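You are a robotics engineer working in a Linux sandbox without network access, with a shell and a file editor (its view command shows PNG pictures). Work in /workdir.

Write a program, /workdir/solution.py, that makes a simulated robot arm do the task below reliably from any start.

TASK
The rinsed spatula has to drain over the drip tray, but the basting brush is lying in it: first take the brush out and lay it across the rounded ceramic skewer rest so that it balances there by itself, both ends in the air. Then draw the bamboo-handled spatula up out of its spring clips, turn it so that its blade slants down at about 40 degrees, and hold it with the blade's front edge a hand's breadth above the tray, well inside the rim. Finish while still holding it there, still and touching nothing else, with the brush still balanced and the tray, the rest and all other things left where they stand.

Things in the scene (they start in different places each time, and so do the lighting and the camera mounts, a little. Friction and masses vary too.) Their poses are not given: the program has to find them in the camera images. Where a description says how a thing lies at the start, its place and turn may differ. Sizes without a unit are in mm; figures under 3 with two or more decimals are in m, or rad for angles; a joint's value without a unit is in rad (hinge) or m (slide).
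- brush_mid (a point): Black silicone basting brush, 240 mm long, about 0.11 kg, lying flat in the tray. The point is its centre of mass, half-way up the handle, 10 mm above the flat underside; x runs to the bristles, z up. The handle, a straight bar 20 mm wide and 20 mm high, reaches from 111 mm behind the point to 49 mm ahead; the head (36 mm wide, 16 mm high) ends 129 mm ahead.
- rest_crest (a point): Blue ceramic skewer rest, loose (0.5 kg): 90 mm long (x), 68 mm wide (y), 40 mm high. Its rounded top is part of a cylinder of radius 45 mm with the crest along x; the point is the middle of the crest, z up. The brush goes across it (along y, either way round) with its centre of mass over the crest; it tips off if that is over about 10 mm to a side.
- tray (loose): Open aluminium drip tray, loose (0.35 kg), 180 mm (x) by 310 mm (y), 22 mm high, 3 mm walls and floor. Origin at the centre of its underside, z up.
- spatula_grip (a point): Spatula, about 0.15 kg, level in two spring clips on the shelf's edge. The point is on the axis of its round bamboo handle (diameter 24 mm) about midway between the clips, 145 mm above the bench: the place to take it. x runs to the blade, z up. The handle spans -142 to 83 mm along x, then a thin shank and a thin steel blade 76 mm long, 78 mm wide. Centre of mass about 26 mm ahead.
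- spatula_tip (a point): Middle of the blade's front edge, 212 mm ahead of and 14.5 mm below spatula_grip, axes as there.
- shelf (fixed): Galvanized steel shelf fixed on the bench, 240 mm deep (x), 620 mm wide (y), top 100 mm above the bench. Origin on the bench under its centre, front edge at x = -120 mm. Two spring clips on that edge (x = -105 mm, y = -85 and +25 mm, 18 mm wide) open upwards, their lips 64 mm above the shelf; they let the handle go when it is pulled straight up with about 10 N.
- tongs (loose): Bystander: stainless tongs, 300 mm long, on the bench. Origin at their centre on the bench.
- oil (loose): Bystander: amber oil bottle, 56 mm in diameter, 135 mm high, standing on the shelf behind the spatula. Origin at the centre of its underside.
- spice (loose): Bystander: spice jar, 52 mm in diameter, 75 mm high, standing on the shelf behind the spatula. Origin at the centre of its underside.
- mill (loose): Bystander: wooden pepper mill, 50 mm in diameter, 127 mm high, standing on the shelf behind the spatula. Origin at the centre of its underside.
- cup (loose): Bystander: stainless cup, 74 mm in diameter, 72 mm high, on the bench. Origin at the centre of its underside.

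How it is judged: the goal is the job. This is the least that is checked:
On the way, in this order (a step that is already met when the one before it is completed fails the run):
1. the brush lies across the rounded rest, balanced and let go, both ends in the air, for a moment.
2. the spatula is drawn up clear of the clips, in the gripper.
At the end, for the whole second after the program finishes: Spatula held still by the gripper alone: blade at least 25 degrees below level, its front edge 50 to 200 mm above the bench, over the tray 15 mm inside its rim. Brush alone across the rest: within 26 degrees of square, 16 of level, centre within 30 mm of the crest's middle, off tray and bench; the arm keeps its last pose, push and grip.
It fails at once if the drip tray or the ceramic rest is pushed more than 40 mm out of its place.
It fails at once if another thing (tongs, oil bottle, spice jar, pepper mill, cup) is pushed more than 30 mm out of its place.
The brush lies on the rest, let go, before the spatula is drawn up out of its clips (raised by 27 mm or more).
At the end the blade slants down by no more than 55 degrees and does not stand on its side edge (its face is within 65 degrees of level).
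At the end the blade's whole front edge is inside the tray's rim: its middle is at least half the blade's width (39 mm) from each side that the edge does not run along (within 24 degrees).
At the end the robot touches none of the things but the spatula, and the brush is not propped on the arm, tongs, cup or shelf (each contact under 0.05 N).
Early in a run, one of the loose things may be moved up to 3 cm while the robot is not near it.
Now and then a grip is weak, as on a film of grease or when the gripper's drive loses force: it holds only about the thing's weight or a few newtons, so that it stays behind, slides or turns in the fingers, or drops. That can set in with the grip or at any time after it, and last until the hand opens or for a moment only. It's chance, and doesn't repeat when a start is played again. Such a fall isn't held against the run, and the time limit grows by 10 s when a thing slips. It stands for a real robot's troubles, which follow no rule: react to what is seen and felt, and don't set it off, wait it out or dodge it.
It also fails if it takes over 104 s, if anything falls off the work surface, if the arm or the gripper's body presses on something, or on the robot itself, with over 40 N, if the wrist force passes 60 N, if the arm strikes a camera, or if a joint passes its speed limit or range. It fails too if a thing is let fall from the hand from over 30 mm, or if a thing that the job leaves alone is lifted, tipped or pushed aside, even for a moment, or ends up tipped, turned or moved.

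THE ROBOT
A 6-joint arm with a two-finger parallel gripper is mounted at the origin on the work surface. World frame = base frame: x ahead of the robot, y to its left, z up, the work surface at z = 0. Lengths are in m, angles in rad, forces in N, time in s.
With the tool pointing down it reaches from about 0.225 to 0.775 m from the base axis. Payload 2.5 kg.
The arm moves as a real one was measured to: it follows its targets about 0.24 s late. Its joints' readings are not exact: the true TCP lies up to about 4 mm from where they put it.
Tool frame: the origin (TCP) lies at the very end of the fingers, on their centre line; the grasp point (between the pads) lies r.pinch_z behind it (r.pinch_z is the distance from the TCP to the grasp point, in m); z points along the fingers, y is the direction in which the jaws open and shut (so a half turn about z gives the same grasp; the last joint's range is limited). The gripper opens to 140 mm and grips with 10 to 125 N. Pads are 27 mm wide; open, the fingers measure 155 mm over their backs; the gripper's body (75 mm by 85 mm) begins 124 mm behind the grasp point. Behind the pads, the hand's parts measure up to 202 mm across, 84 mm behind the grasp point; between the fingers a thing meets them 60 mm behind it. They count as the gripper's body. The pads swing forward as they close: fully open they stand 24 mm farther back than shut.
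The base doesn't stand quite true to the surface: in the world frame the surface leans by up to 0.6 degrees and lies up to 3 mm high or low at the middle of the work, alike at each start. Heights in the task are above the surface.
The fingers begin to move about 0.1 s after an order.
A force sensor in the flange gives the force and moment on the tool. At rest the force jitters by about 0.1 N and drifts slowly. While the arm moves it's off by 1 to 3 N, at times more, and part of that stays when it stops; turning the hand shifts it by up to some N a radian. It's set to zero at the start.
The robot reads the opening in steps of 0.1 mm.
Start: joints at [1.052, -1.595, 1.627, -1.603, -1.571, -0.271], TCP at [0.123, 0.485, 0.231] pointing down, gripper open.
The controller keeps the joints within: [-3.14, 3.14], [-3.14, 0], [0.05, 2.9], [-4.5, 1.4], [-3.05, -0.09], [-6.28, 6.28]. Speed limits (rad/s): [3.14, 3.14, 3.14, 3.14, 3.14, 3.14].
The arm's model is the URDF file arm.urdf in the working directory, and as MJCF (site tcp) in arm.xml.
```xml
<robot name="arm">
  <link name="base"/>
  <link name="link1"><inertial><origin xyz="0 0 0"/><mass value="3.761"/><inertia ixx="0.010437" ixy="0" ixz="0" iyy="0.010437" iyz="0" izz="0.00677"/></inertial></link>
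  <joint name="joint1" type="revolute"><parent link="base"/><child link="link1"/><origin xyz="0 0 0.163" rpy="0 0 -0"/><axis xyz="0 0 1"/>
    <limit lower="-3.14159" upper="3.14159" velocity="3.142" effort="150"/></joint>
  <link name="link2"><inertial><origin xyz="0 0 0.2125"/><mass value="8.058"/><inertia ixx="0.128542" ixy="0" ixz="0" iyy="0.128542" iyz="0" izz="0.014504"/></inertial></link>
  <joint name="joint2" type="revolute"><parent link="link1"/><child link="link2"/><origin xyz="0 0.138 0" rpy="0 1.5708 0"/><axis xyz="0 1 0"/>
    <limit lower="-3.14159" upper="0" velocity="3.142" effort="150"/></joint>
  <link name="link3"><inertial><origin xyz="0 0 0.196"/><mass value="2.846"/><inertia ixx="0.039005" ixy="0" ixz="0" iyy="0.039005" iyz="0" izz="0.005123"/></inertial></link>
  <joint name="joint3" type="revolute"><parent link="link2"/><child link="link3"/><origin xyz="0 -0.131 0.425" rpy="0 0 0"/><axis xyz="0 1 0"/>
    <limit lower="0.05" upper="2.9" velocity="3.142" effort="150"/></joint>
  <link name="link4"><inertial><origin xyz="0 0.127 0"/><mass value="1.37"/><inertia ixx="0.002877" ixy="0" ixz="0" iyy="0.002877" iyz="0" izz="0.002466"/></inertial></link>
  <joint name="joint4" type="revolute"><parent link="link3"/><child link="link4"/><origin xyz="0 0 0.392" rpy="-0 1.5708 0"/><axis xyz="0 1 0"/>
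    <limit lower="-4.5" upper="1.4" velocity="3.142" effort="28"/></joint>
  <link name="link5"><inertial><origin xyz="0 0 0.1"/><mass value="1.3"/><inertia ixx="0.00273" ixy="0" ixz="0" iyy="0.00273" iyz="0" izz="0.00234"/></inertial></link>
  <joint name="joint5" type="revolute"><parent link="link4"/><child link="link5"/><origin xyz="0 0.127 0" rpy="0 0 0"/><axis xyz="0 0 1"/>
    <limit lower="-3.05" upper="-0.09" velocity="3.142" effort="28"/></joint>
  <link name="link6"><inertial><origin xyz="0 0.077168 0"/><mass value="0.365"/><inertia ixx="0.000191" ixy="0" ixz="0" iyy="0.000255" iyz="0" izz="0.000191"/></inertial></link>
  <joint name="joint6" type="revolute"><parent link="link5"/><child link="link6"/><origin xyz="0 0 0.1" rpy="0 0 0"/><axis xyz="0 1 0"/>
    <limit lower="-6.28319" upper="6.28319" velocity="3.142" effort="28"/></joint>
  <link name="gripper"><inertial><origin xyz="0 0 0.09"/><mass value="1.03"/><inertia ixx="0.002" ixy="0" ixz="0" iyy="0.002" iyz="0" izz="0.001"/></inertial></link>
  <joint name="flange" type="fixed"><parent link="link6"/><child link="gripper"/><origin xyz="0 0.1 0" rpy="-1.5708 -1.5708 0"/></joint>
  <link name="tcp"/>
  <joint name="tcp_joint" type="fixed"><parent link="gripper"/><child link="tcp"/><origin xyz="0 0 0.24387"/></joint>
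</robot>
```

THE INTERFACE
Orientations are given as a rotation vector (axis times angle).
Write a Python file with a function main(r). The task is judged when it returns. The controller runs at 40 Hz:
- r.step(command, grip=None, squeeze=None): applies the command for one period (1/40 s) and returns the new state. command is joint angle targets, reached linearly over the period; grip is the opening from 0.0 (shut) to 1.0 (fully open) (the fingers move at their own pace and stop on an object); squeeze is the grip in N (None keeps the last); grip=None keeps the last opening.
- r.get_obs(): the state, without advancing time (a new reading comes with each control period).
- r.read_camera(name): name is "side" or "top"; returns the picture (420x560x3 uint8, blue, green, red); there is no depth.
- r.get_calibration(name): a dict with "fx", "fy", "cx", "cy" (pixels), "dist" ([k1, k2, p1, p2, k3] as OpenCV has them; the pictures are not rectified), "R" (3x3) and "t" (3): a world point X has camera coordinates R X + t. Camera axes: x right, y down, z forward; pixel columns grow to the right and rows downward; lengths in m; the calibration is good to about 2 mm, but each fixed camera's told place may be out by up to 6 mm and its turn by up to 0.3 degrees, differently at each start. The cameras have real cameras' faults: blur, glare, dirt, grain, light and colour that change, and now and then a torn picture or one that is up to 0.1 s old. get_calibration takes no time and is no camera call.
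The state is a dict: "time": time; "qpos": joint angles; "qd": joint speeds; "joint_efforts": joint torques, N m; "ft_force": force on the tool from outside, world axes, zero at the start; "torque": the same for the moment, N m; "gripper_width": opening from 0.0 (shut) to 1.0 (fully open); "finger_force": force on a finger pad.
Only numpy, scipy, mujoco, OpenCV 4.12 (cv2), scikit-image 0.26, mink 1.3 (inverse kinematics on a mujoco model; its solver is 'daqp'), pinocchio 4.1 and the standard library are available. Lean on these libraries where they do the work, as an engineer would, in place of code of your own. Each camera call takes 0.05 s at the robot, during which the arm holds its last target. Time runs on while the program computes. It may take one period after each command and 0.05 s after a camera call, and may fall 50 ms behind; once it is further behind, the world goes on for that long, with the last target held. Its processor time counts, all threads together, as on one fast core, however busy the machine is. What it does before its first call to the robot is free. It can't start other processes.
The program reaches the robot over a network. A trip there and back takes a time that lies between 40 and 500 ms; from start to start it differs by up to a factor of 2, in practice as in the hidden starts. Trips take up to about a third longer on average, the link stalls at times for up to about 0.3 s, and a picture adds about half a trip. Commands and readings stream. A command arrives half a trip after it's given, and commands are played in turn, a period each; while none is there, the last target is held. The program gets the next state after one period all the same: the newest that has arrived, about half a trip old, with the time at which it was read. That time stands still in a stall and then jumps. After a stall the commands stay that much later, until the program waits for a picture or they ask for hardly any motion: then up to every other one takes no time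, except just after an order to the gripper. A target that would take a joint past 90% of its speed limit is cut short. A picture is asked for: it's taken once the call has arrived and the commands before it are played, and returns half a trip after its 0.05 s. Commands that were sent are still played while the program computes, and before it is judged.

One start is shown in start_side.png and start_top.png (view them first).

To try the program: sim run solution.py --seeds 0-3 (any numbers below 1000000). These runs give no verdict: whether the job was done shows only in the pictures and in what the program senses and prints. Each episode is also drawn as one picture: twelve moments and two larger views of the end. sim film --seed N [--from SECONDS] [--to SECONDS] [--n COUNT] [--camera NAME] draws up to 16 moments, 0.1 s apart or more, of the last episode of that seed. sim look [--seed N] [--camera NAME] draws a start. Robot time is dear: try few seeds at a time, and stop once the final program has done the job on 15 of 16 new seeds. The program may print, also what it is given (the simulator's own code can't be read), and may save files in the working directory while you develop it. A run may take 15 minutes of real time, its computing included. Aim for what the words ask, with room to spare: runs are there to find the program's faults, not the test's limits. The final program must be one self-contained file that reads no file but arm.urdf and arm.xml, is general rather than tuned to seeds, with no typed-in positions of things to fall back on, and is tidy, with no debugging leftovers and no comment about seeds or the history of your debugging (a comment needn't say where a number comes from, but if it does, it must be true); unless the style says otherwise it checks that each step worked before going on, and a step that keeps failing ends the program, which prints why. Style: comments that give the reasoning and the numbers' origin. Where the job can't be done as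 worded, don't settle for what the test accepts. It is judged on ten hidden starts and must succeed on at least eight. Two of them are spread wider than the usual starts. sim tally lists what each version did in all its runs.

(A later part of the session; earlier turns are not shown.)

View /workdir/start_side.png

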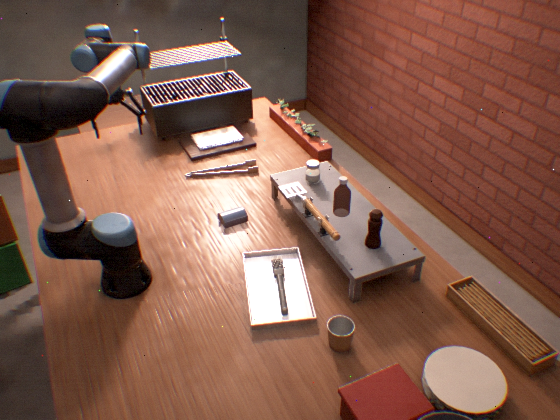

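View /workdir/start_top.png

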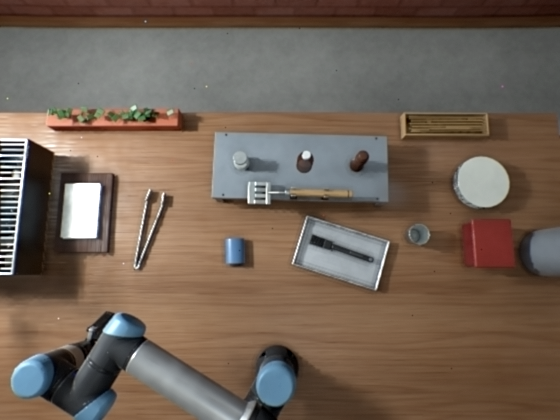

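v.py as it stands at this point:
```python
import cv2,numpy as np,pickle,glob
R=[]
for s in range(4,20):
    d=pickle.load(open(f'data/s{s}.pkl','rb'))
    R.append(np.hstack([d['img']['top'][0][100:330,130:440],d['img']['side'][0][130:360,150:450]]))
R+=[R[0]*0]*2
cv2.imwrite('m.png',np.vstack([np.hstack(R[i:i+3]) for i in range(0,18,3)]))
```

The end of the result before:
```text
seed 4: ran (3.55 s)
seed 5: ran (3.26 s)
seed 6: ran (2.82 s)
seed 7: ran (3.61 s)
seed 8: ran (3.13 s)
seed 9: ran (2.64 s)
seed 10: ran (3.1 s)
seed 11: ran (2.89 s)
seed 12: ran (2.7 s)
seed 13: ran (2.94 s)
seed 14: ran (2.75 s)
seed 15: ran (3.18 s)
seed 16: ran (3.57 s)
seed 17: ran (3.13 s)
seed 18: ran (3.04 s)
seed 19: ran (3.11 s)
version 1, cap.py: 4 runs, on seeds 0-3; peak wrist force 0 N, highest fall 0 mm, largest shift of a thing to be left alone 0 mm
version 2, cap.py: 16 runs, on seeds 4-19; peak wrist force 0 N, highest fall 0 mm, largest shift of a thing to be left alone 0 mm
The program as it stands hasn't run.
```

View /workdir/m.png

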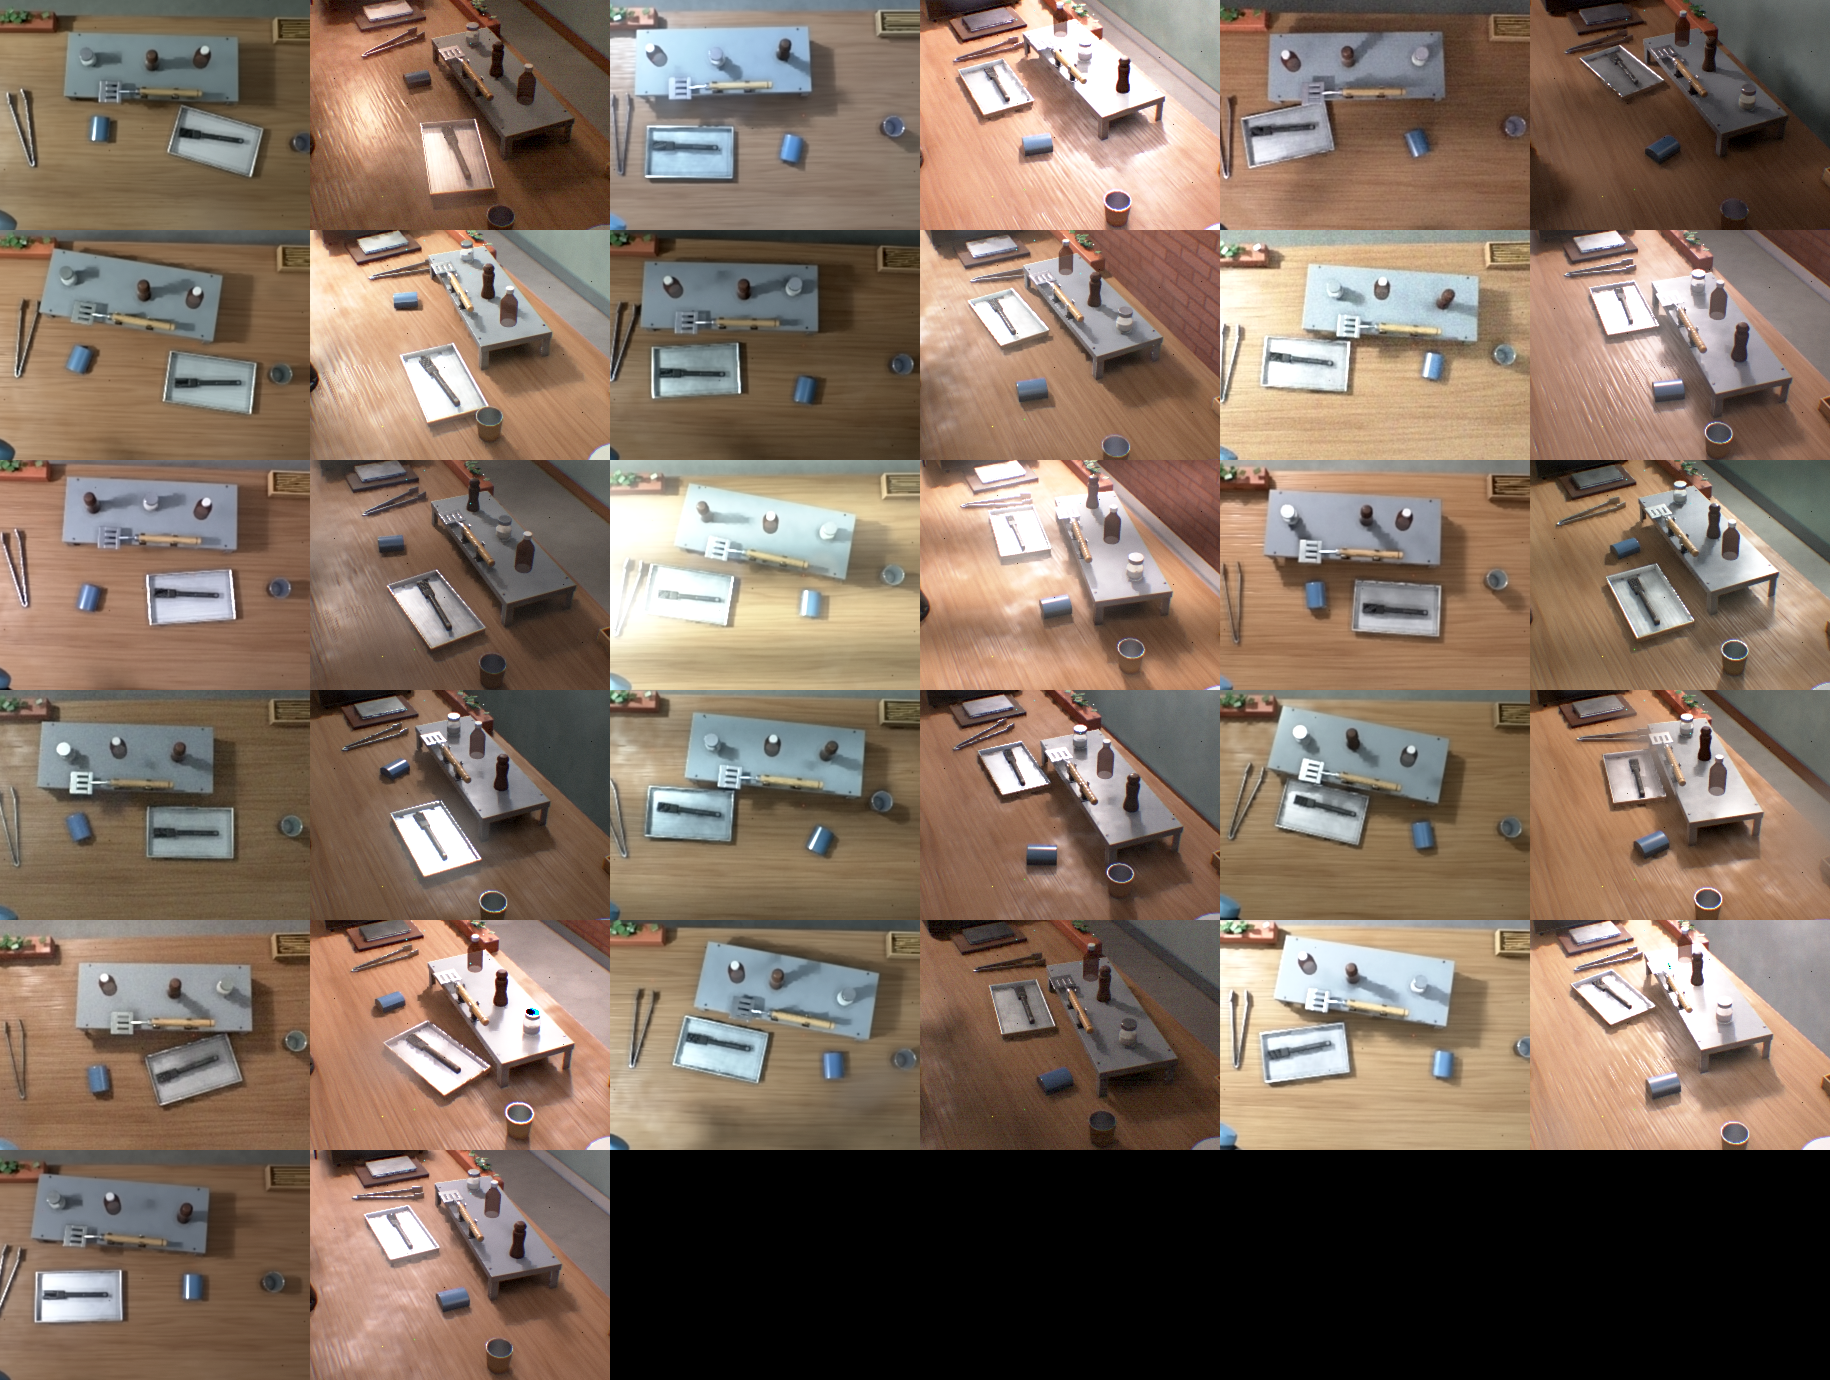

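```bash
cd /workdir; cat > vis.py <<'E'
import itertools
from dataclasses import dataclass
import cv2
import numpy as np
from scipy import fft
from scipy.spatial.transform import Rotation
cv2.setNumThreads(1)

def pose(xyz=(0, 0, 0), yaw=0.0, pitch=0.0, roll=0.0):
    T = np.eye(4)
    T[:3, :3] = Rotation.from_euler('ZYX', [yaw, pitch, roll]).as_matrix()
    T[:3, 3] = xyz
    return T
def yaw_of(T): return np.arctan2(T[1, 0], T[0, 0])
def pitch_of(T): return -np.arcsin(np.clip(T[2, 0], -1, 1))
def apply(T, p): return np.asarray(p) @ T[:3, :3].T + T[:3, 3]
def nudge(d):
    T = np.eye(4)
    T[:3, :3] = cv2.Rodrigues(np.asarray(d[3:], float))[0]
    T[:3, 3] = d[:3]
    return T
def box(x, y, z): return np.array(list(itertools.product(x, y, z))) / 1000
def prism(x, section): return np.array([(a, *yz) for a in x for yz in section]) / 1000

@dataclass(frozen=True, eq=False)
class Model:
    name: str
    cue: str
    parts: tuple
    height: float
    outline_z: float
    symmetric: bool

ARC = np.linspace(-1, 1, 7) * np.arcsin(34 / 45)
RING = np.arange(12) * np.pi / 6
BRUSH = Model('brush', 'dark', (box((-111, 49), (-10, 10), (-10, 10)), box((49, 129), (-18, 18), (-10, 6))), 0.013, 0.0, False)
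REST = Model('rest', 'blue', (prism((-45, 45), [(45 * np.sin(a), 45 * np.cos(a) - 45) for a in ARC] + [(-34, -40), (34, -40)]),), 0.040, -0.018, True)
TRAY = Model('tray', 'metal', (box((-90, 90), (-155, 155), (22,)),), 0.0, 0.022, True)
SHELF = Model('shelf', 'blue', (box((-120, 120), (-310, 310), (80, 100)),), 0.0, 0.1, True)
SPATULA = Model('spatula', 'yellow', (prism((-142, 83), [(12 * np.sin(a), 12 * np.cos(a)) for a in RING]),), 0.145, 0.0, False)
CUE_STEP = dict(dark=0.08, blue=0.025, metal=0.03, yellow=0.04)

class Camera:
    def __init__(self, cal):
        self.focal = np.array([cal['fx'], cal['fy']]); self.centre = np.array([cal['cx'], cal['cy']])
        self.dist = cal['dist']
        self.T = np.eye(4); self.T[:3, :3] = cal['R']; self.T[:3, 3] = cal['t']
    def pixels(self, p):
        x, y = p[..., 0] / p[..., 2], p[..., 1] / p[..., 2]
        k1, k2, p1, p2, k3 = self.dist
        s = x * x + y * y
        k = 1 + s * (k1 + s * (k2 + s * k3))
        return np.stack([x * k + 2 * p1 * x * y + p2 * (s + 2 * x * x), y * k + 2 * p2 * x * y + p1 * (s + 2 * y * y)], -1) * self.focal + self.centre
    def project(self, p): return self.pixels(apply(self.T, p))

def sample(im, uv):
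    uv = uv.astype(np.float32)
    return cv2.remap(im, uv[..., 0], uv[..., 1], cv2.INTER_LINEAR, borderMode=cv2.BORDER_REPLICATE)

class View:
    def __init__(self, camera, picture):
        self.camera = camera; self.picture=picture
        b, g, r = cv2.split(cv2.GaussianBlur(picture.astype(np.float32), (0, 0), 0.6))
        grey = (b + g + r) / 3
        dark = -np.log(grey + 15)
        blue = (b - r) / (b + r + 20)
        self.cues = dict(dark=dark, blue=blue, metal=blue - 0.15 * dark, yellow=(0.3*r+0.7*g - b) / (cv2.blur(grey, (61, 61)) + 10))

def search(view, model, z, area=(0.15, 1.0, -0.65, 0.65), n=1, cell=0.004):
    xs, ys = np.arange(area[0], area[1], cell), np.arange(area[2], area[3], cell)
    grid = np.stack(np.broadcast_arrays(xs[None, :], ys[:, None], z + model.outline_z), -1)
    plan = sample(view.cues[model.cue], view.camera.project(grid))
    def grad(im): return (cv2.Sobel(im, -1, 1, 0) + 1j * cv2.Sobel(im, -1, 0, 1)) / 8
    g = grad(plan); g /= np.hypot(abs(g), CUE_STEP[model.cue])
    radius = max(np.hypot(p[:, 0], p[:, 1]).max() for p in model.parts)
    half = int(radius / cell) + 4
    shape = [fft.next_fast_len(max(s + half, 2*half+1)) for s in g.shape]
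    G = fft.fft2(g, shape)
    span = np.pi / 2 if model.symmetric else np.pi
    out = []
    for yaw in np.arange(-span, span, min(0.15, 2.5 * cell / radius)):
        mask = np.zeros((2 * half + 1,) * 2, np.uint8)
        for part in model.parts:
            c = apply(pose(yaw=yaw), part - np.sign(part - part.mean(0)) * cell / 2)[:, :2] / cell + half
            cv2.fillConvexPoly(mask, cv2.convexHull(np.int32(c * 16)), 255, cv2.LINE_AA, 4)
        t = grad(mask.astype(np.float32)); t /= abs(t).sum()
        s = np.roll(fft.ifft2(G * fft.fft2(t, shape).conj()).real, (half, half), (0, 1))[:len(ys), :len(xs)]
        i, j = np.unravel_index(s.argmax(), s.shape)
        out.append((s[i, j], pose((xs[j], ys[i], z), yaw)))
    out.sort(key=lambda c: -c[0])
    return out

def outline(view, model, T):
    cam = view.camera
    hulls = []
    for part in model.parts:
        uv = cam.project(apply(T, part)).astype(np.float32)
        k = cv2.convexHull(uv, returnPoints=False)[:, 0]
        d = np.roll(uv[k], -1, 0) - uv[k]
        length = np.linalg.norm(d, axis=1) + 1e-9
        hulls.append((part[k], uv[k], d[:, ::-1] * (1, -1) / length[:, None], length))
    P, N = [], []
    for hull in hulls:
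        v, _, normal, length = hull
        ends = np.cumsum(length)
        s = np.arange(0.5, ends[-1], max(1.5, ends[-1] / 120))
        e = np.searchsorted(ends, s)
        p = v[e] + (np.roll(v, -1, 0) - v)[e] * (1 - (ends[e] - s) / length[e])[:, None]
        outside = cam.project(apply(T, p)) + normal[e]
        keep = np.ones(len(p), bool)
        for other in hulls:
            if other is not hull:
                keep &= ((outside[:, None] - other[1]) * other[2]).sum(2).max(1) > 0.3
        P.append(p[keep]); N.append(normal[e][keep])
    return np.vstack(P), np.vstack(N)

def edges(view, model, T, reach):
    p, n = outline(view, model, T)
    uv = view.camera.project(apply(T, p))
    s = np.arange(-reach - 1, reach + 1.01, 0.5)
    line = uv[:, None] + s[:, None] * n[:, None]
    tang = (n[:, ::-1] * (1, -1))[:, None]
    prof = sum(sample(view.cues[model.cue], line + k * tang) for k in (-0.5, 0.5)) / 2
    g = prof[:, :-2] - prof[:, 2:]
    s = s[1:-1]
    k = (g * np.exp(-0.5 * (s / reach) ** 2))[:, 1:-1].argmax(1) + 1
    i = np.arange(len(p))
    a, b, c = g[i, k - 1], g[i, k], g[i, k + 1]
    off = s[k] + 0.5 * np.clip(0.5 * (c - a) / np.maximum(2 * b - a - c, 1e-6), -1, 1)
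    b = np.maximum(b, 0)
    return p, n, off, b * b / (b * b + CUE_STEP[model.cue] ** 2)

STEPS = np.array([nudge(d) for d in np.eye(6) * 1e-5])
def fit(views, items, cam_sigma=None, reaches=(4, 3, 2, 2, 1.5, 1.5)):
    poses = [T for _, T, _ in items]
    sig = np.concatenate([s for *_, s in items] + ([cam_sigma] * len(views) if cam_sigma else []))
    total = np.zeros(len(sig))
    for reach in reaches:
        H = np.diag(sig ** -2.0); rhs = -total / sig ** 2
        support = np.zeros((len(items), len(views)))
        for (i, (model, _, _)), (j, view) in itertools.product(enumerate(items), enumerate(views)):
            p, n, off, w = edges(view, model, poses[i], reach)
            M = view.camera.T @ poses[i]
            moved = M @ STEPS; cols = np.arange(6) + 6 * i
            if cam_sigma:
                moved = np.concatenate([moved, STEPS @ M]); cols = np.r_[cols, np.arange(6) + 6 * (len(items) + j)]
            uv = view.camera.pixels(np.array([apply(m, p) for m in [M, *moved]]))
            J = ((uv[1:] - uv[0]) * n).sum(2) / 1e-5
            support[i, j] = np.mean(w * np.exp(-0.5 * off ** 2))
            w = w / (1 + (off / (0.4 * reach)) ** 2) / (0.8,1.2)[j]**2
            H[np.ix_(cols, cols)] += (J * w) @ J.T; rhs[cols] += J @ (w * off)
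        d = np.linalg.solve(H, rhs); total += d; d = d.reshape(-1, 6)
        poses = [T @ nudge(x) for T, x in zip(poses, d)]
        for view, x in zip(views, d[len(items):]): view.camera.T = nudge(x) @ view.camera.T
    return poses, support
FLAT = (0.03, 0.03, 0.0015, 0.005, 0.005, 0.3)
E
cat > t1.py <<'E'
from vis import *
import pickle,time,sys
np.set_printoptions(precision=2,suppress=True,linewidth=200)
def draw(view,items,box,k=4):
    x0,y0,x1,y1=box
    im=cv2.resize(view.picture[y0:y1,x0:x1].astype('u1'),None,fx=k,fy=k,interpolation=cv2.INTER_CUBIC)
    for m,T in items:
        p,n=outline(view,m,T)
        for u in view.camera.project(apply(T,p)):
            cv2.circle(im,tuple(np.int32(np.round((u-(x0,y0)+.5)*k-.5))),1,(0,255,0),-1)
    return im
f=lambda T:np.r_[T[:3,3]*1000,np.degrees(yaw_of(T))].round(1)
if __name__=='__main__':
  R=[]
  for s in range(20):
    d=pickle.load(open(f'data/s{s}.pkl','rb'))
    t=time.time()
    V=[View(Camera(d['cal'][c]),d['img'][c][0]) for c in('top','side')]
    ms=[SHELF,TRAY,REST,BRUSH,SPATULA]
    C=[search(V[0],m,m.height,cell=0.008 if m is SHELF else 0.004) for m in ms]
    C[4]=[c for c in C[4] if yaw_of(c[1])>0]
    t1=time.time()
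    P1,s1=fit(V[:1],[(m,c[0][1],FLAT) for m,c in zip(ms,C)])
    P,su=fit(V,[(m,T,FLAT) for m,T in zip(ms,P1)],(0.0035,)*3+(0.003,)*3,(7,5,4,3,2,2,1.5,1.5))
    print('seed',s,round(t1-t,2),round(time.time()-t1,2),'sp in shelf',f(np.linalg.inv(P[0])@P[4]), 'brush in shelf',f(np.linalg.inv(P[0])@P[3]),'rest',f(np.linalg.inv(P[0])@P[2]))
    for i,m in enumerate(ms):
        alt=[c[0] for c in C[i] if np.linalg.norm(c[1][:3,3]-C[i][0][1][:3,3])>0.06]
        print('  %8s %.2f %.2f'%(m.name,C[i][0][0],alt[0] if alt else 0),f(P[i]),f(P[i])-f(P1[i]),su[i])
    R.append(np.hstack([draw(V[0],zip(ms,P),(150,115,410,305)),draw(V[1],zip(ms,P),(180,150,420,340))]))
  cv2.imwrite('m.png',np.vstack([R[0],R[11]]))
E
python3 t1.py
```

View /workdir/m.png

```text
seed 0 0.42 0.07 sp in shelf [-102.4  -29.1  144.8   89.7] brush in shelf [-284.1  -75.9   12.7  105.6] rest [-250.1  353.5   40.1  -11.3]
     shelf 0.87 0.29 [709.2 -94.4   1.3  -8. ] [-10.7  -5.3  -1.9   0.4] [0.69 0.77]
      tray 0.76 0.53 [ 435.  -136.1    4.8    1.7] [ -8.8 -15.6   3.4  -0.9] [0.56 0.7 ]
      rest 0.84 0.74 [510.7 290.5  41.1 -19.3] [-10.7  -9.7   0.9  -0.7] [0.65 0.76]
     brush 0.92 0.74 [ 417.2 -129.9   12.2   97.5] [-8.  -6.  -0.5 -0.3] [0.8 0.5]
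   spatula 0.84 0.63 [ 602.8 -109.2  145.5   81.7] [-9.2 -1.2  0.7  0. ] [0.65 0.78]
seed 1 0.48 0.07 sp in shelf [-100.4  -29.4  143.5   90.1] brush in shelf [-263.9 -308.9   14.6   80.7] rest [-246.7   84.2   41.4   -1.2]
     shelf 0.83 0.32 [668.1 121.5   1.9   4.7] [-3.7 -8.6 -0.7  0.2] [0.62 0.67]
      tray 0.81 0.41 [ 417.2 -202.1    3.1    1.5] [-1.  -3.6  1.3 -0.9] [0.58 0.62]
      rest 0.91 0.66 [414.9 184.9  41.5   3.5] [ 4.  -7.5  1.3  0.6] [0.7  0.75]
     brush 0.84 0.70 [ 430.5 -208.2   13.3   85.5] [-0.9 -4.2  0.6  0. ] [0.77 0.37]
   spatula 0.77 0.42 [569.2  83.4 144.5  94.8] [-2.7 -4.7 -0.3  0. ] [0.58 0.7 ]
seed 2 0.47 0.07 sp in shelf [-101.4  -27.3  143.4   89.9] brush in shelf [-279.9 -214.7   12.    85.7] rest [-269.1  264.9   40.4  -16.8]
     shelf 0.89 0.39 [685.7 -31.1   2.6  -1.3] [-8.9 -3.8 -0.8  0.1] [0.8  0.78]
      tray 0.74 0.51 [ 394.8 -234.9    4.8  -13.5] [-5.4 -9.5  3.2  0.2] [0.57 0.7 ]
      rest 0.91 0.72 [422.3 239.6  41.5 -18.1] [-6.2 -5.1  1.2 -0.9] [0.74 0.77]
     brush 0.91 0.78 [ 401.  -239.5   12.    84.5] [-6.1 -1.7 -0.6 -0.1] [0.81 0.46]
   spatula 0.86 0.47 [582.6 -56.4 145.2  88.6] [-7.7  1.   0.4 -0.1] [0.69 0.73]
seed 3 0.4 0.06 sp in shelf [-100.8  -25.   144.6   90.1] brush in shelf [-222.8 -117.6   11.8   80.5] rest [-247.1  320.4   41.3   -6.5]
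     shelf 0.80 0.36 [690.  -62.    1.7   4.7] [-8.8 -3.3 -1.5 -0.2] [0.72 0.75]
      tray 0.77 0.42 [ 473.2 -214.6    5.1   -1.1] [ -9.  -10.6   3.8  -0.5] [0.54 0.73]
      rest 0.86 0.70 [417.1 237.2  40.3  -1.8] [-5.4 -6.2  0.3  0.1] [0.74 0.64]
     brush 0.90 0.73 [ 477.5 -197.4   12.3   85.2] [-4.9 10.3 -0.4 -0.4] [0.68 0.53]
   spatula 0.83 0.44 [590.5 -94.8 145.7  94.8] [-7.8  1.9  0.9 -0.2] [0.66 0.69]
seed 4 0.39 0.07 sp in shelf [-100.6  -33.4  143.3   89.8] brush in shelf [-236.8 -233.5   12.6   83.6] rest [-221.5  190.    38.7   -2.7]
     shelf 0.88 0.33 [702.8 -12.1   1.6  -1.3] [-4.8 -2.4 -0.8  0.1] [0.78 0.7 ]
      tray 0.79 0.54 [ 446.9 -249.5    4.6  -15.7] [-4.8 -0.8  2.9  1.2] [0.57 0.73]
      rest 0.91 0.69 [485.7 182.9  39.7  -4. ] [-4.2 -3.2 -0.1 -1.4] [0.75 0.46]
     brush 0.90 0.70 [ 460.6 -240.1   12.6   82.3] [-2.9 -0.3  0.  -0.2] [0.73 0.58]
   spatula 0.84 0.49 [600.8 -43.5 144.3  88.5] [-4.   1.9 -0.4  0.1] [0.67 0.68]
seed 5 0.46 0.08 sp in shelf [-101.2  -26.2  141.    90.5] brush in shelf [-295.6  145.3   10.9   87.4] rest [-308.6 -239.9   34.4  -15. ]
     shelf 0.77 0.28 [713.6 104.8   3.7   0.1] [-6.8 -0.4  2.3  0.5] [0.47 0.41]
      tray 0.77 0.39 [394.9 227.9   3.6  -1.3] [-3.8 -6.3  2.2 -1.5] [0.54 0.73]
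      rest 0.91 0.00 [ 405.3 -135.4   39.   -14.9] [ 0.5 -4.  -1.3 -1.7] [0.68 0.76]
     brush 0.82 0.70 [417.7 249.6  12.6  87.5] [-2.1  3.8 -0.3  0.2] [0.75 0.55]
   spatula 0.83 0.35 [612.   79.5 144.6  90.6] [-4.5  0.5 -0.2  0.2] [0.63 0.42]
seed 6 0.47 0.07 sp in shelf [-102.9  -25.7  144.6   89.7] brush in shelf [-213.7  267.3   12.    94.3] rest [-268.7 -214.6   41.    19.2]
     shelf 0.85 0.34 [707.7  21.3   1.9   1.4] [-4.8 -2.8 -1.5  0. ] [0.75 0.84]
      tray 0.71 0.52 [468.5 267.7   4.2  12.4] [-2.7 -9.7  2.8  1.6] [0.54 0.78]
      rest 0.92 0.67 [ 444.1 -199.9   40.9   20.6] [-2.1 -0.1  0.8 -0.3] [0.82 0.71]
     brush 0.89 0.69 [487.3 283.3  12.2  95.7] [-2.5 -4.  -0.6 -0.2] [0.77 0.52]
   spatula 0.83 0.52 [604.3  -6.9 145.7  91.1] [-3.6  3.7  1.  -0.1] [0.67 0.73]
seed 7 0.44 0.07 sp in shelf [-103.3  -25.5  144.7   89.6] brush in shelf [-256.5 -330.5   13.4  100. ] rest [-254.2  151.5   40.7  -11.1]
     shelf 0.89 0.39 [703.2  69.7   1.4  -8.2] [-8.2 -0.9 -1.9  0.1] [0.76 0.79]
      tray 0.79 0.43 [ 404.  -221.2    4.5   -6.7] [-5.5 -6.2  2.7  0.3] [0.59 0.67]
      rest 0.93 0.00 [473.  255.9  41.1 -19.3] [-6.9 -2.4  0.8 -1.1] [0.8  0.84]
     brush 0.91 0.77 [ 402.  -220.9   12.6   91.8] [-6.   1.   0.  -0.1] [0.81 0.46]
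   spatula 0.85 0.57 [596.5  58.9 145.5  81.4] [-6.6  2.6  0.7 -0.1] [0.68 0.78]
seed 8 0.44 0.07 sp in shelf [-101.8  -25.1  144.4   89.6] brush in shelf [-269.6  142.9   11.5   89.9] rest [-321.1 -273.1   40.7  -12.6]
     shelf 0.90 0.39 [695.1  69.8   2.1   0.3] [-8.3 -6.3 -1.2  0. ] [0.77 0.77]
      tray 0.73 0.50 [436.5 187.9   4.4   4.2] [ -3.9 -19.1   3.3   0.9] [0.6  0.66]
      rest 0.94 0.77 [ 375.1 -205.    40.6  -12.3] [-3.8 -4.4  0.3 -0.6] [0.82 0.82]
     brush 0.86 0.74 [424.7 211.3  12.1  90.2] [-4.4  6.4 -0.7  0.1] [0.74 0.56]
   spatula 0.84 0.55 [592.5  44.1 145.9  89.9] [-6.5  2.   1.2  0. ] [0.65 0.74]
seed 9 0.44 0.07 sp in shelf [-101.2  -44.2  143.1   89.9] brush in shelf [-221.4  316.7   11.9   88.2] rest [-206.8 -169.4   38.6   -8.5]
     shelf 0.84 0.30 [ 681.3 -102.     1.9   -5.9] [-11.5  -5.3  -0.9   0.2] [0.67 0.54]
      tray 0.67 0.43 [476.2 213.1   4.6  -5.3] [-10.7  -7.7   3.6  -1.5] [0.53 0.7 ]
      rest 0.86 0.67 [ 458.1 -249.4   39.5  -14.3] [-9.  -4.8 -0.7 -0.6] [0.74 0.74]
     brush 0.80 0.75 [493.4 235.7  13.   82.3] [-8.3  1.7  0.2  0. ] [0.72 0.48]
   spatula 0.82 0.40 [ 575.5 -135.7  144.6   84. ] [-10.1  -5.8  -0.3  -0.1] [0.65 0.53]
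seed 10 0.42 0.07 sp in shelf [-102.5  -33.3  144.7   90. ] brush in shelf [-278.7 -148.1   12.7   90.2] rest [-309.4  215.2   40.5  -12.2]
     shelf 0.89 0.35 [727.7 -25.3   0.8  -1.2] [-6.1 -0.7 -1.8  0.1] [0.76 0.7 ]
      tray 0.77 0.42 [ 435.9 -182.6    4.5    5.1] [-4.8 -8.4  2.9 -0.5] [0.55 0.72]
      rest 0.92 0.68 [423.  196.5  40.9 -13.5] [-4.3 -2.   0.8 -0.3] [0.79 0.79]
     brush 0.92 0.78 [ 445.8 -167.3   12.6   88.9] [-3.6  5.8 -0.1 -0.1] [0.75 0.6 ]
   spatula 0.83 0.47 [624.1 -56.7 145.2  88.7] [-5.   1.7  0.4 -0.1] [0.64 0.71]
seed 11 0.41 0.07 sp in shelf [-102.7  -37.8  143.4   89.6] brush in shelf [-282.5  225.7   11.5   95.5] rest [-220.1 -209.5   39.3    4.1]
     shelf 0.78 0.33 [687.6 -25.7   1.3 -11.7] [-1.4 -2.1 -0.4  0.2] [0.53 0.54]
      tray 0.52 0.39 [465.3 258.1   3.1  -8.8] [ 0.  -3.2  2.6  0.6] [0.39 0.59]
      rest 0.83 0.64 [ 429.5 -186.3   39.8   -7.6] [ 1.3 -2.6 -0.4 -0.8] [0.66 0.69]
     brush 0.65 0.56 [456.7 252.6  12.9  83.8] [ 1.5  0.9  0.1 -0.6] [0.56 0.27]
   spatula 0.75 0.41 [579.1 -42.2 144.4  77.9] [-1.2 -6.7 -0.4  0. ] [0.53 0.58]
seed 12 0.43 0.07 sp in shelf [-100.8  -29.9  143.3   90.3] brush in shelf [-280.6 -174.    13.2   88.9] rest [-241.1  126.2   40.2   10.3]
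     shelf 0.88 0.41 [694.7  38.5   1.3  -3. ] [-6.8 -0.4 -1.   0. ] [0.72 0.59]
      tray 0.86 0.41 [ 413.5 -120.3    4.1   -3.4] [-8.2  0.   2.2  0. ] [0.55 0.63]
      rest 0.94 0.66 [460.2 177.   40.6   7.3] [-5.8 -1.3  0.5 -0.6] [0.75 0.68]
     brush 0.87 0.72 [ 405.4 -120.8   13.3   85.9] [-4.8  1.9  0.6  0. ] [0.83 0.46]
   spatula 0.82 0.39 [591.9  13.8 144.1  87.4] [-6.3  3.6 -0.7  0.2] [0.66 0.7 ]
seed 13 0.46 0.07 sp in shelf [-102.6  -23.8  144.    90.1] brush in shelf [-256.7 -233.7   14.2   91.4] rest [-250.7  168.5   41.1   23.6]
     shelf 0.80 0.41 [694.1  69.9   0.8  -2.8] [-8.5 -2.  -1.8  0.1] [0.67 0.64]
      tray 0.79 0.40 [ 426.6 -159.7    4.    -1.7] [-6.2 -9.   2.5 -1.4] [0.55 0.64]
      rest 0.91 0.68 [451.6 250.   41.8  20.8] [-5.5 -5.   1.6  0.3] [0.81 0.74]
     brush 0.90 0.56 [ 426.4 -151.3   13.2   88.7] [-5.5 -0.4  0.5  0. ] [0.83 0.39]
   spatula 0.83 0.32 [589.9  50.5 144.4  87.4] [-7.1  1.7 -0.4  0. ] [0.65 0.66]
seed 14 0.43 0.07 sp in shelf [-100.3  -24.   140.8   89.8] brush in shelf [-226.   280.5   13.5   88.7] rest [-280.3 -194.2   32.8  -20.5]
     shelf 0.83 0.31 [686.6 -73.    4.4  -5. ] [-5.8  0.5  1.3 -0.1] [0.72 0.61]
      tray 0.75 0.45 [473.7 230.7   2.5  -1.9] [-1.4 -1.3  2.2  0. ] [0.52 0.72]
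      rest 0.90 0.74 [ 390.3 -241.7   37.8  -25.4] [-2.4 -0.4 -2.4  0.7] [0.79 0.81]
     brush 0.90 0.73 [485.6 226.2  13.   83.7] [-3.6 -3.3  0.3  0. ] [0.77 0.56]
   spatula 0.85 0.37 [583.8 -86.4 144.9  84.9] [-3.7  7.3  0.2 -0.1] [0.68 0.6 ]
seed 15 0.43 0.06 sp in shelf [-100.6  -26.   144.1   89.6] brush in shelf [-203.4   75.    11.5   87.2] rest [-229.6 -284.6   42.2   19.4]
     shelf 0.79 0.32 [696.6  42.6   1.3 -11. ] [-5.4 -2.9 -1.4  0.1] [0.69 0.66]
      tray 0.74 0.44 [494.3 173.9   2.9 -11.7] [-1.3 -1.1  2.9  0. ] [0.58 0.71]
      rest 0.93 0.70 [ 416.7 -193.1   41.     8.4] [-0.9 -0.1  0.8 -0.5] [0.73 0.74]
     brush 0.90 0.68 [511.2 155.   12.3  76.2] [-3.7 -4.7 -0.4 -0.1] [0.78 0.72]
   spatula 0.82 0.46 [592.2  35.6 144.8  78.6] [-4.2 -1.3 -0.1 -0.1] [0.64 0.54]
seed 16 0.4 0.07 sp in shelf [-101.3  -26.   144.8   90.1] brush in shelf [-244.1  -99.    14.3  111.3] rest [-295.   232.5   41.    11.7]
     shelf 0.81 0.32 [673.8 -62.4   1.   -2.5] [-3.  -2.6 -1.8  0.1] [0.7  0.74]
      tray 0.77 0.45 [ 419.6 -164.7    4.    15.4] [ 0.1  1.5  3.3 -0.2] [0.56 0.69]
      rest 0.93 0.65 [389.1 182.8  40.4   9.2] [-1.  -4.2  0.3  0.4] [0.8  0.66]
     brush 0.83 0.67 [ 425.5 -150.6   13.4  108.8] [-1.6 -1.1  0.5 -0.1] [0.79 0.42]
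   spatula 0.83 0.38 [570.4 -84.2 145.   87.5] [-2.6  0.7  0.2  0. ] [0.67 0.6 ]
seed 17 0.42 0.07 sp in shelf [-102.1  -35.3  142.9   89.6] brush in shelf [-223.   199.5   11.1   90. ] rest [-223.9 -213.9   39.2   11.1]
     shelf 0.89 0.40 [675.9 -92.8   2.5  -9.8] [-3.9 -6.9 -0.9  0.4] [0.68 0.83]
      tray 0.81 0.43 [468.  137.3   5.  -11.1] [ -6.9 -11.2   3.6  -0.1] [0.53 0.77]
      rest 0.93 0.00 [ 418.7 -265.5   40.2    1.3] [-1.  -5.5  0.  -0.4] [0.82 0.8 ]
     brush 0.90 0.70 [490.1 141.7  12.4  80.2] [-2.1 -8.6 -0.3  0.1] [0.83 0.66]
   spatula 0.83 0.62 [ 568.5 -110.2  144.8   79.8] [-1.   2.2  0.   0.1] [0.67 0.73]
seed 18 0.44 0.07 sp in shelf [-101.5  -25.4  143.2   89.9] brush in shelf [-277.6  203.2   12.   111.5] rest [-244.9 -327.4   38.8    1.9]
     shelf 0.85 0.38 [701.7  18.1   2.   -8.1] [-4.7 -5.  -0.6  0.1] [0.68 0.48]
      tray 0.73 0.46 [442.  231.7   4.    8.6] [-5.3 -5.8  2.7 -1.6] [0.55 0.72]
      rest 0.91 0.68 [ 412.9 -271.6   39.4   -6.2] [-1.6 -4.  -0.7 -1. ] [0.74 0.68]
     brush 0.83 0.74 [455.4 258.3  13.4 103.4] [-5.3  4.2  0.6  0. ] [0.7  0.46]
   spatula 0.82 0.45 [597.1   7.  144.8  81.8] [-3.6 -4.2 -0.1 -0.1] [0.66 0.36]
seed 19 0.44 0.07 sp in shelf [-102.5  -25.5  144.4   89.7] brush in shelf [-298.7  130.5   12.5   95.4] rest [-234.1 -278.1   40.9    3. ]
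     shelf 0.88 0.40 [723.6  75.7   1.   -4.9] [-5.3 -7.3 -1.2  0. ] [0.75 0.75]
      tray 0.77 0.44 [431.3 228.8   4.5   2. ] [ -3.8 -14.7   2.8  -0.7] [0.57 0.72]
      rest 0.92 0.62 [ 466.3 -181.4   40.    -1.9] [-4.2 -5.3 -0.2 -0.1] [0.81 0.73]
     brush 0.85 0.68 [437.1 231.3  12.9  90.5] [-3.3 -8.4  0.2 -0.1] [0.72 0.38]
   spatula 0.83 0.50 [618.7  58.6 144.9  84.8] [-4.5 -3.7  0.1  0. ] [0.66 0.72]
```

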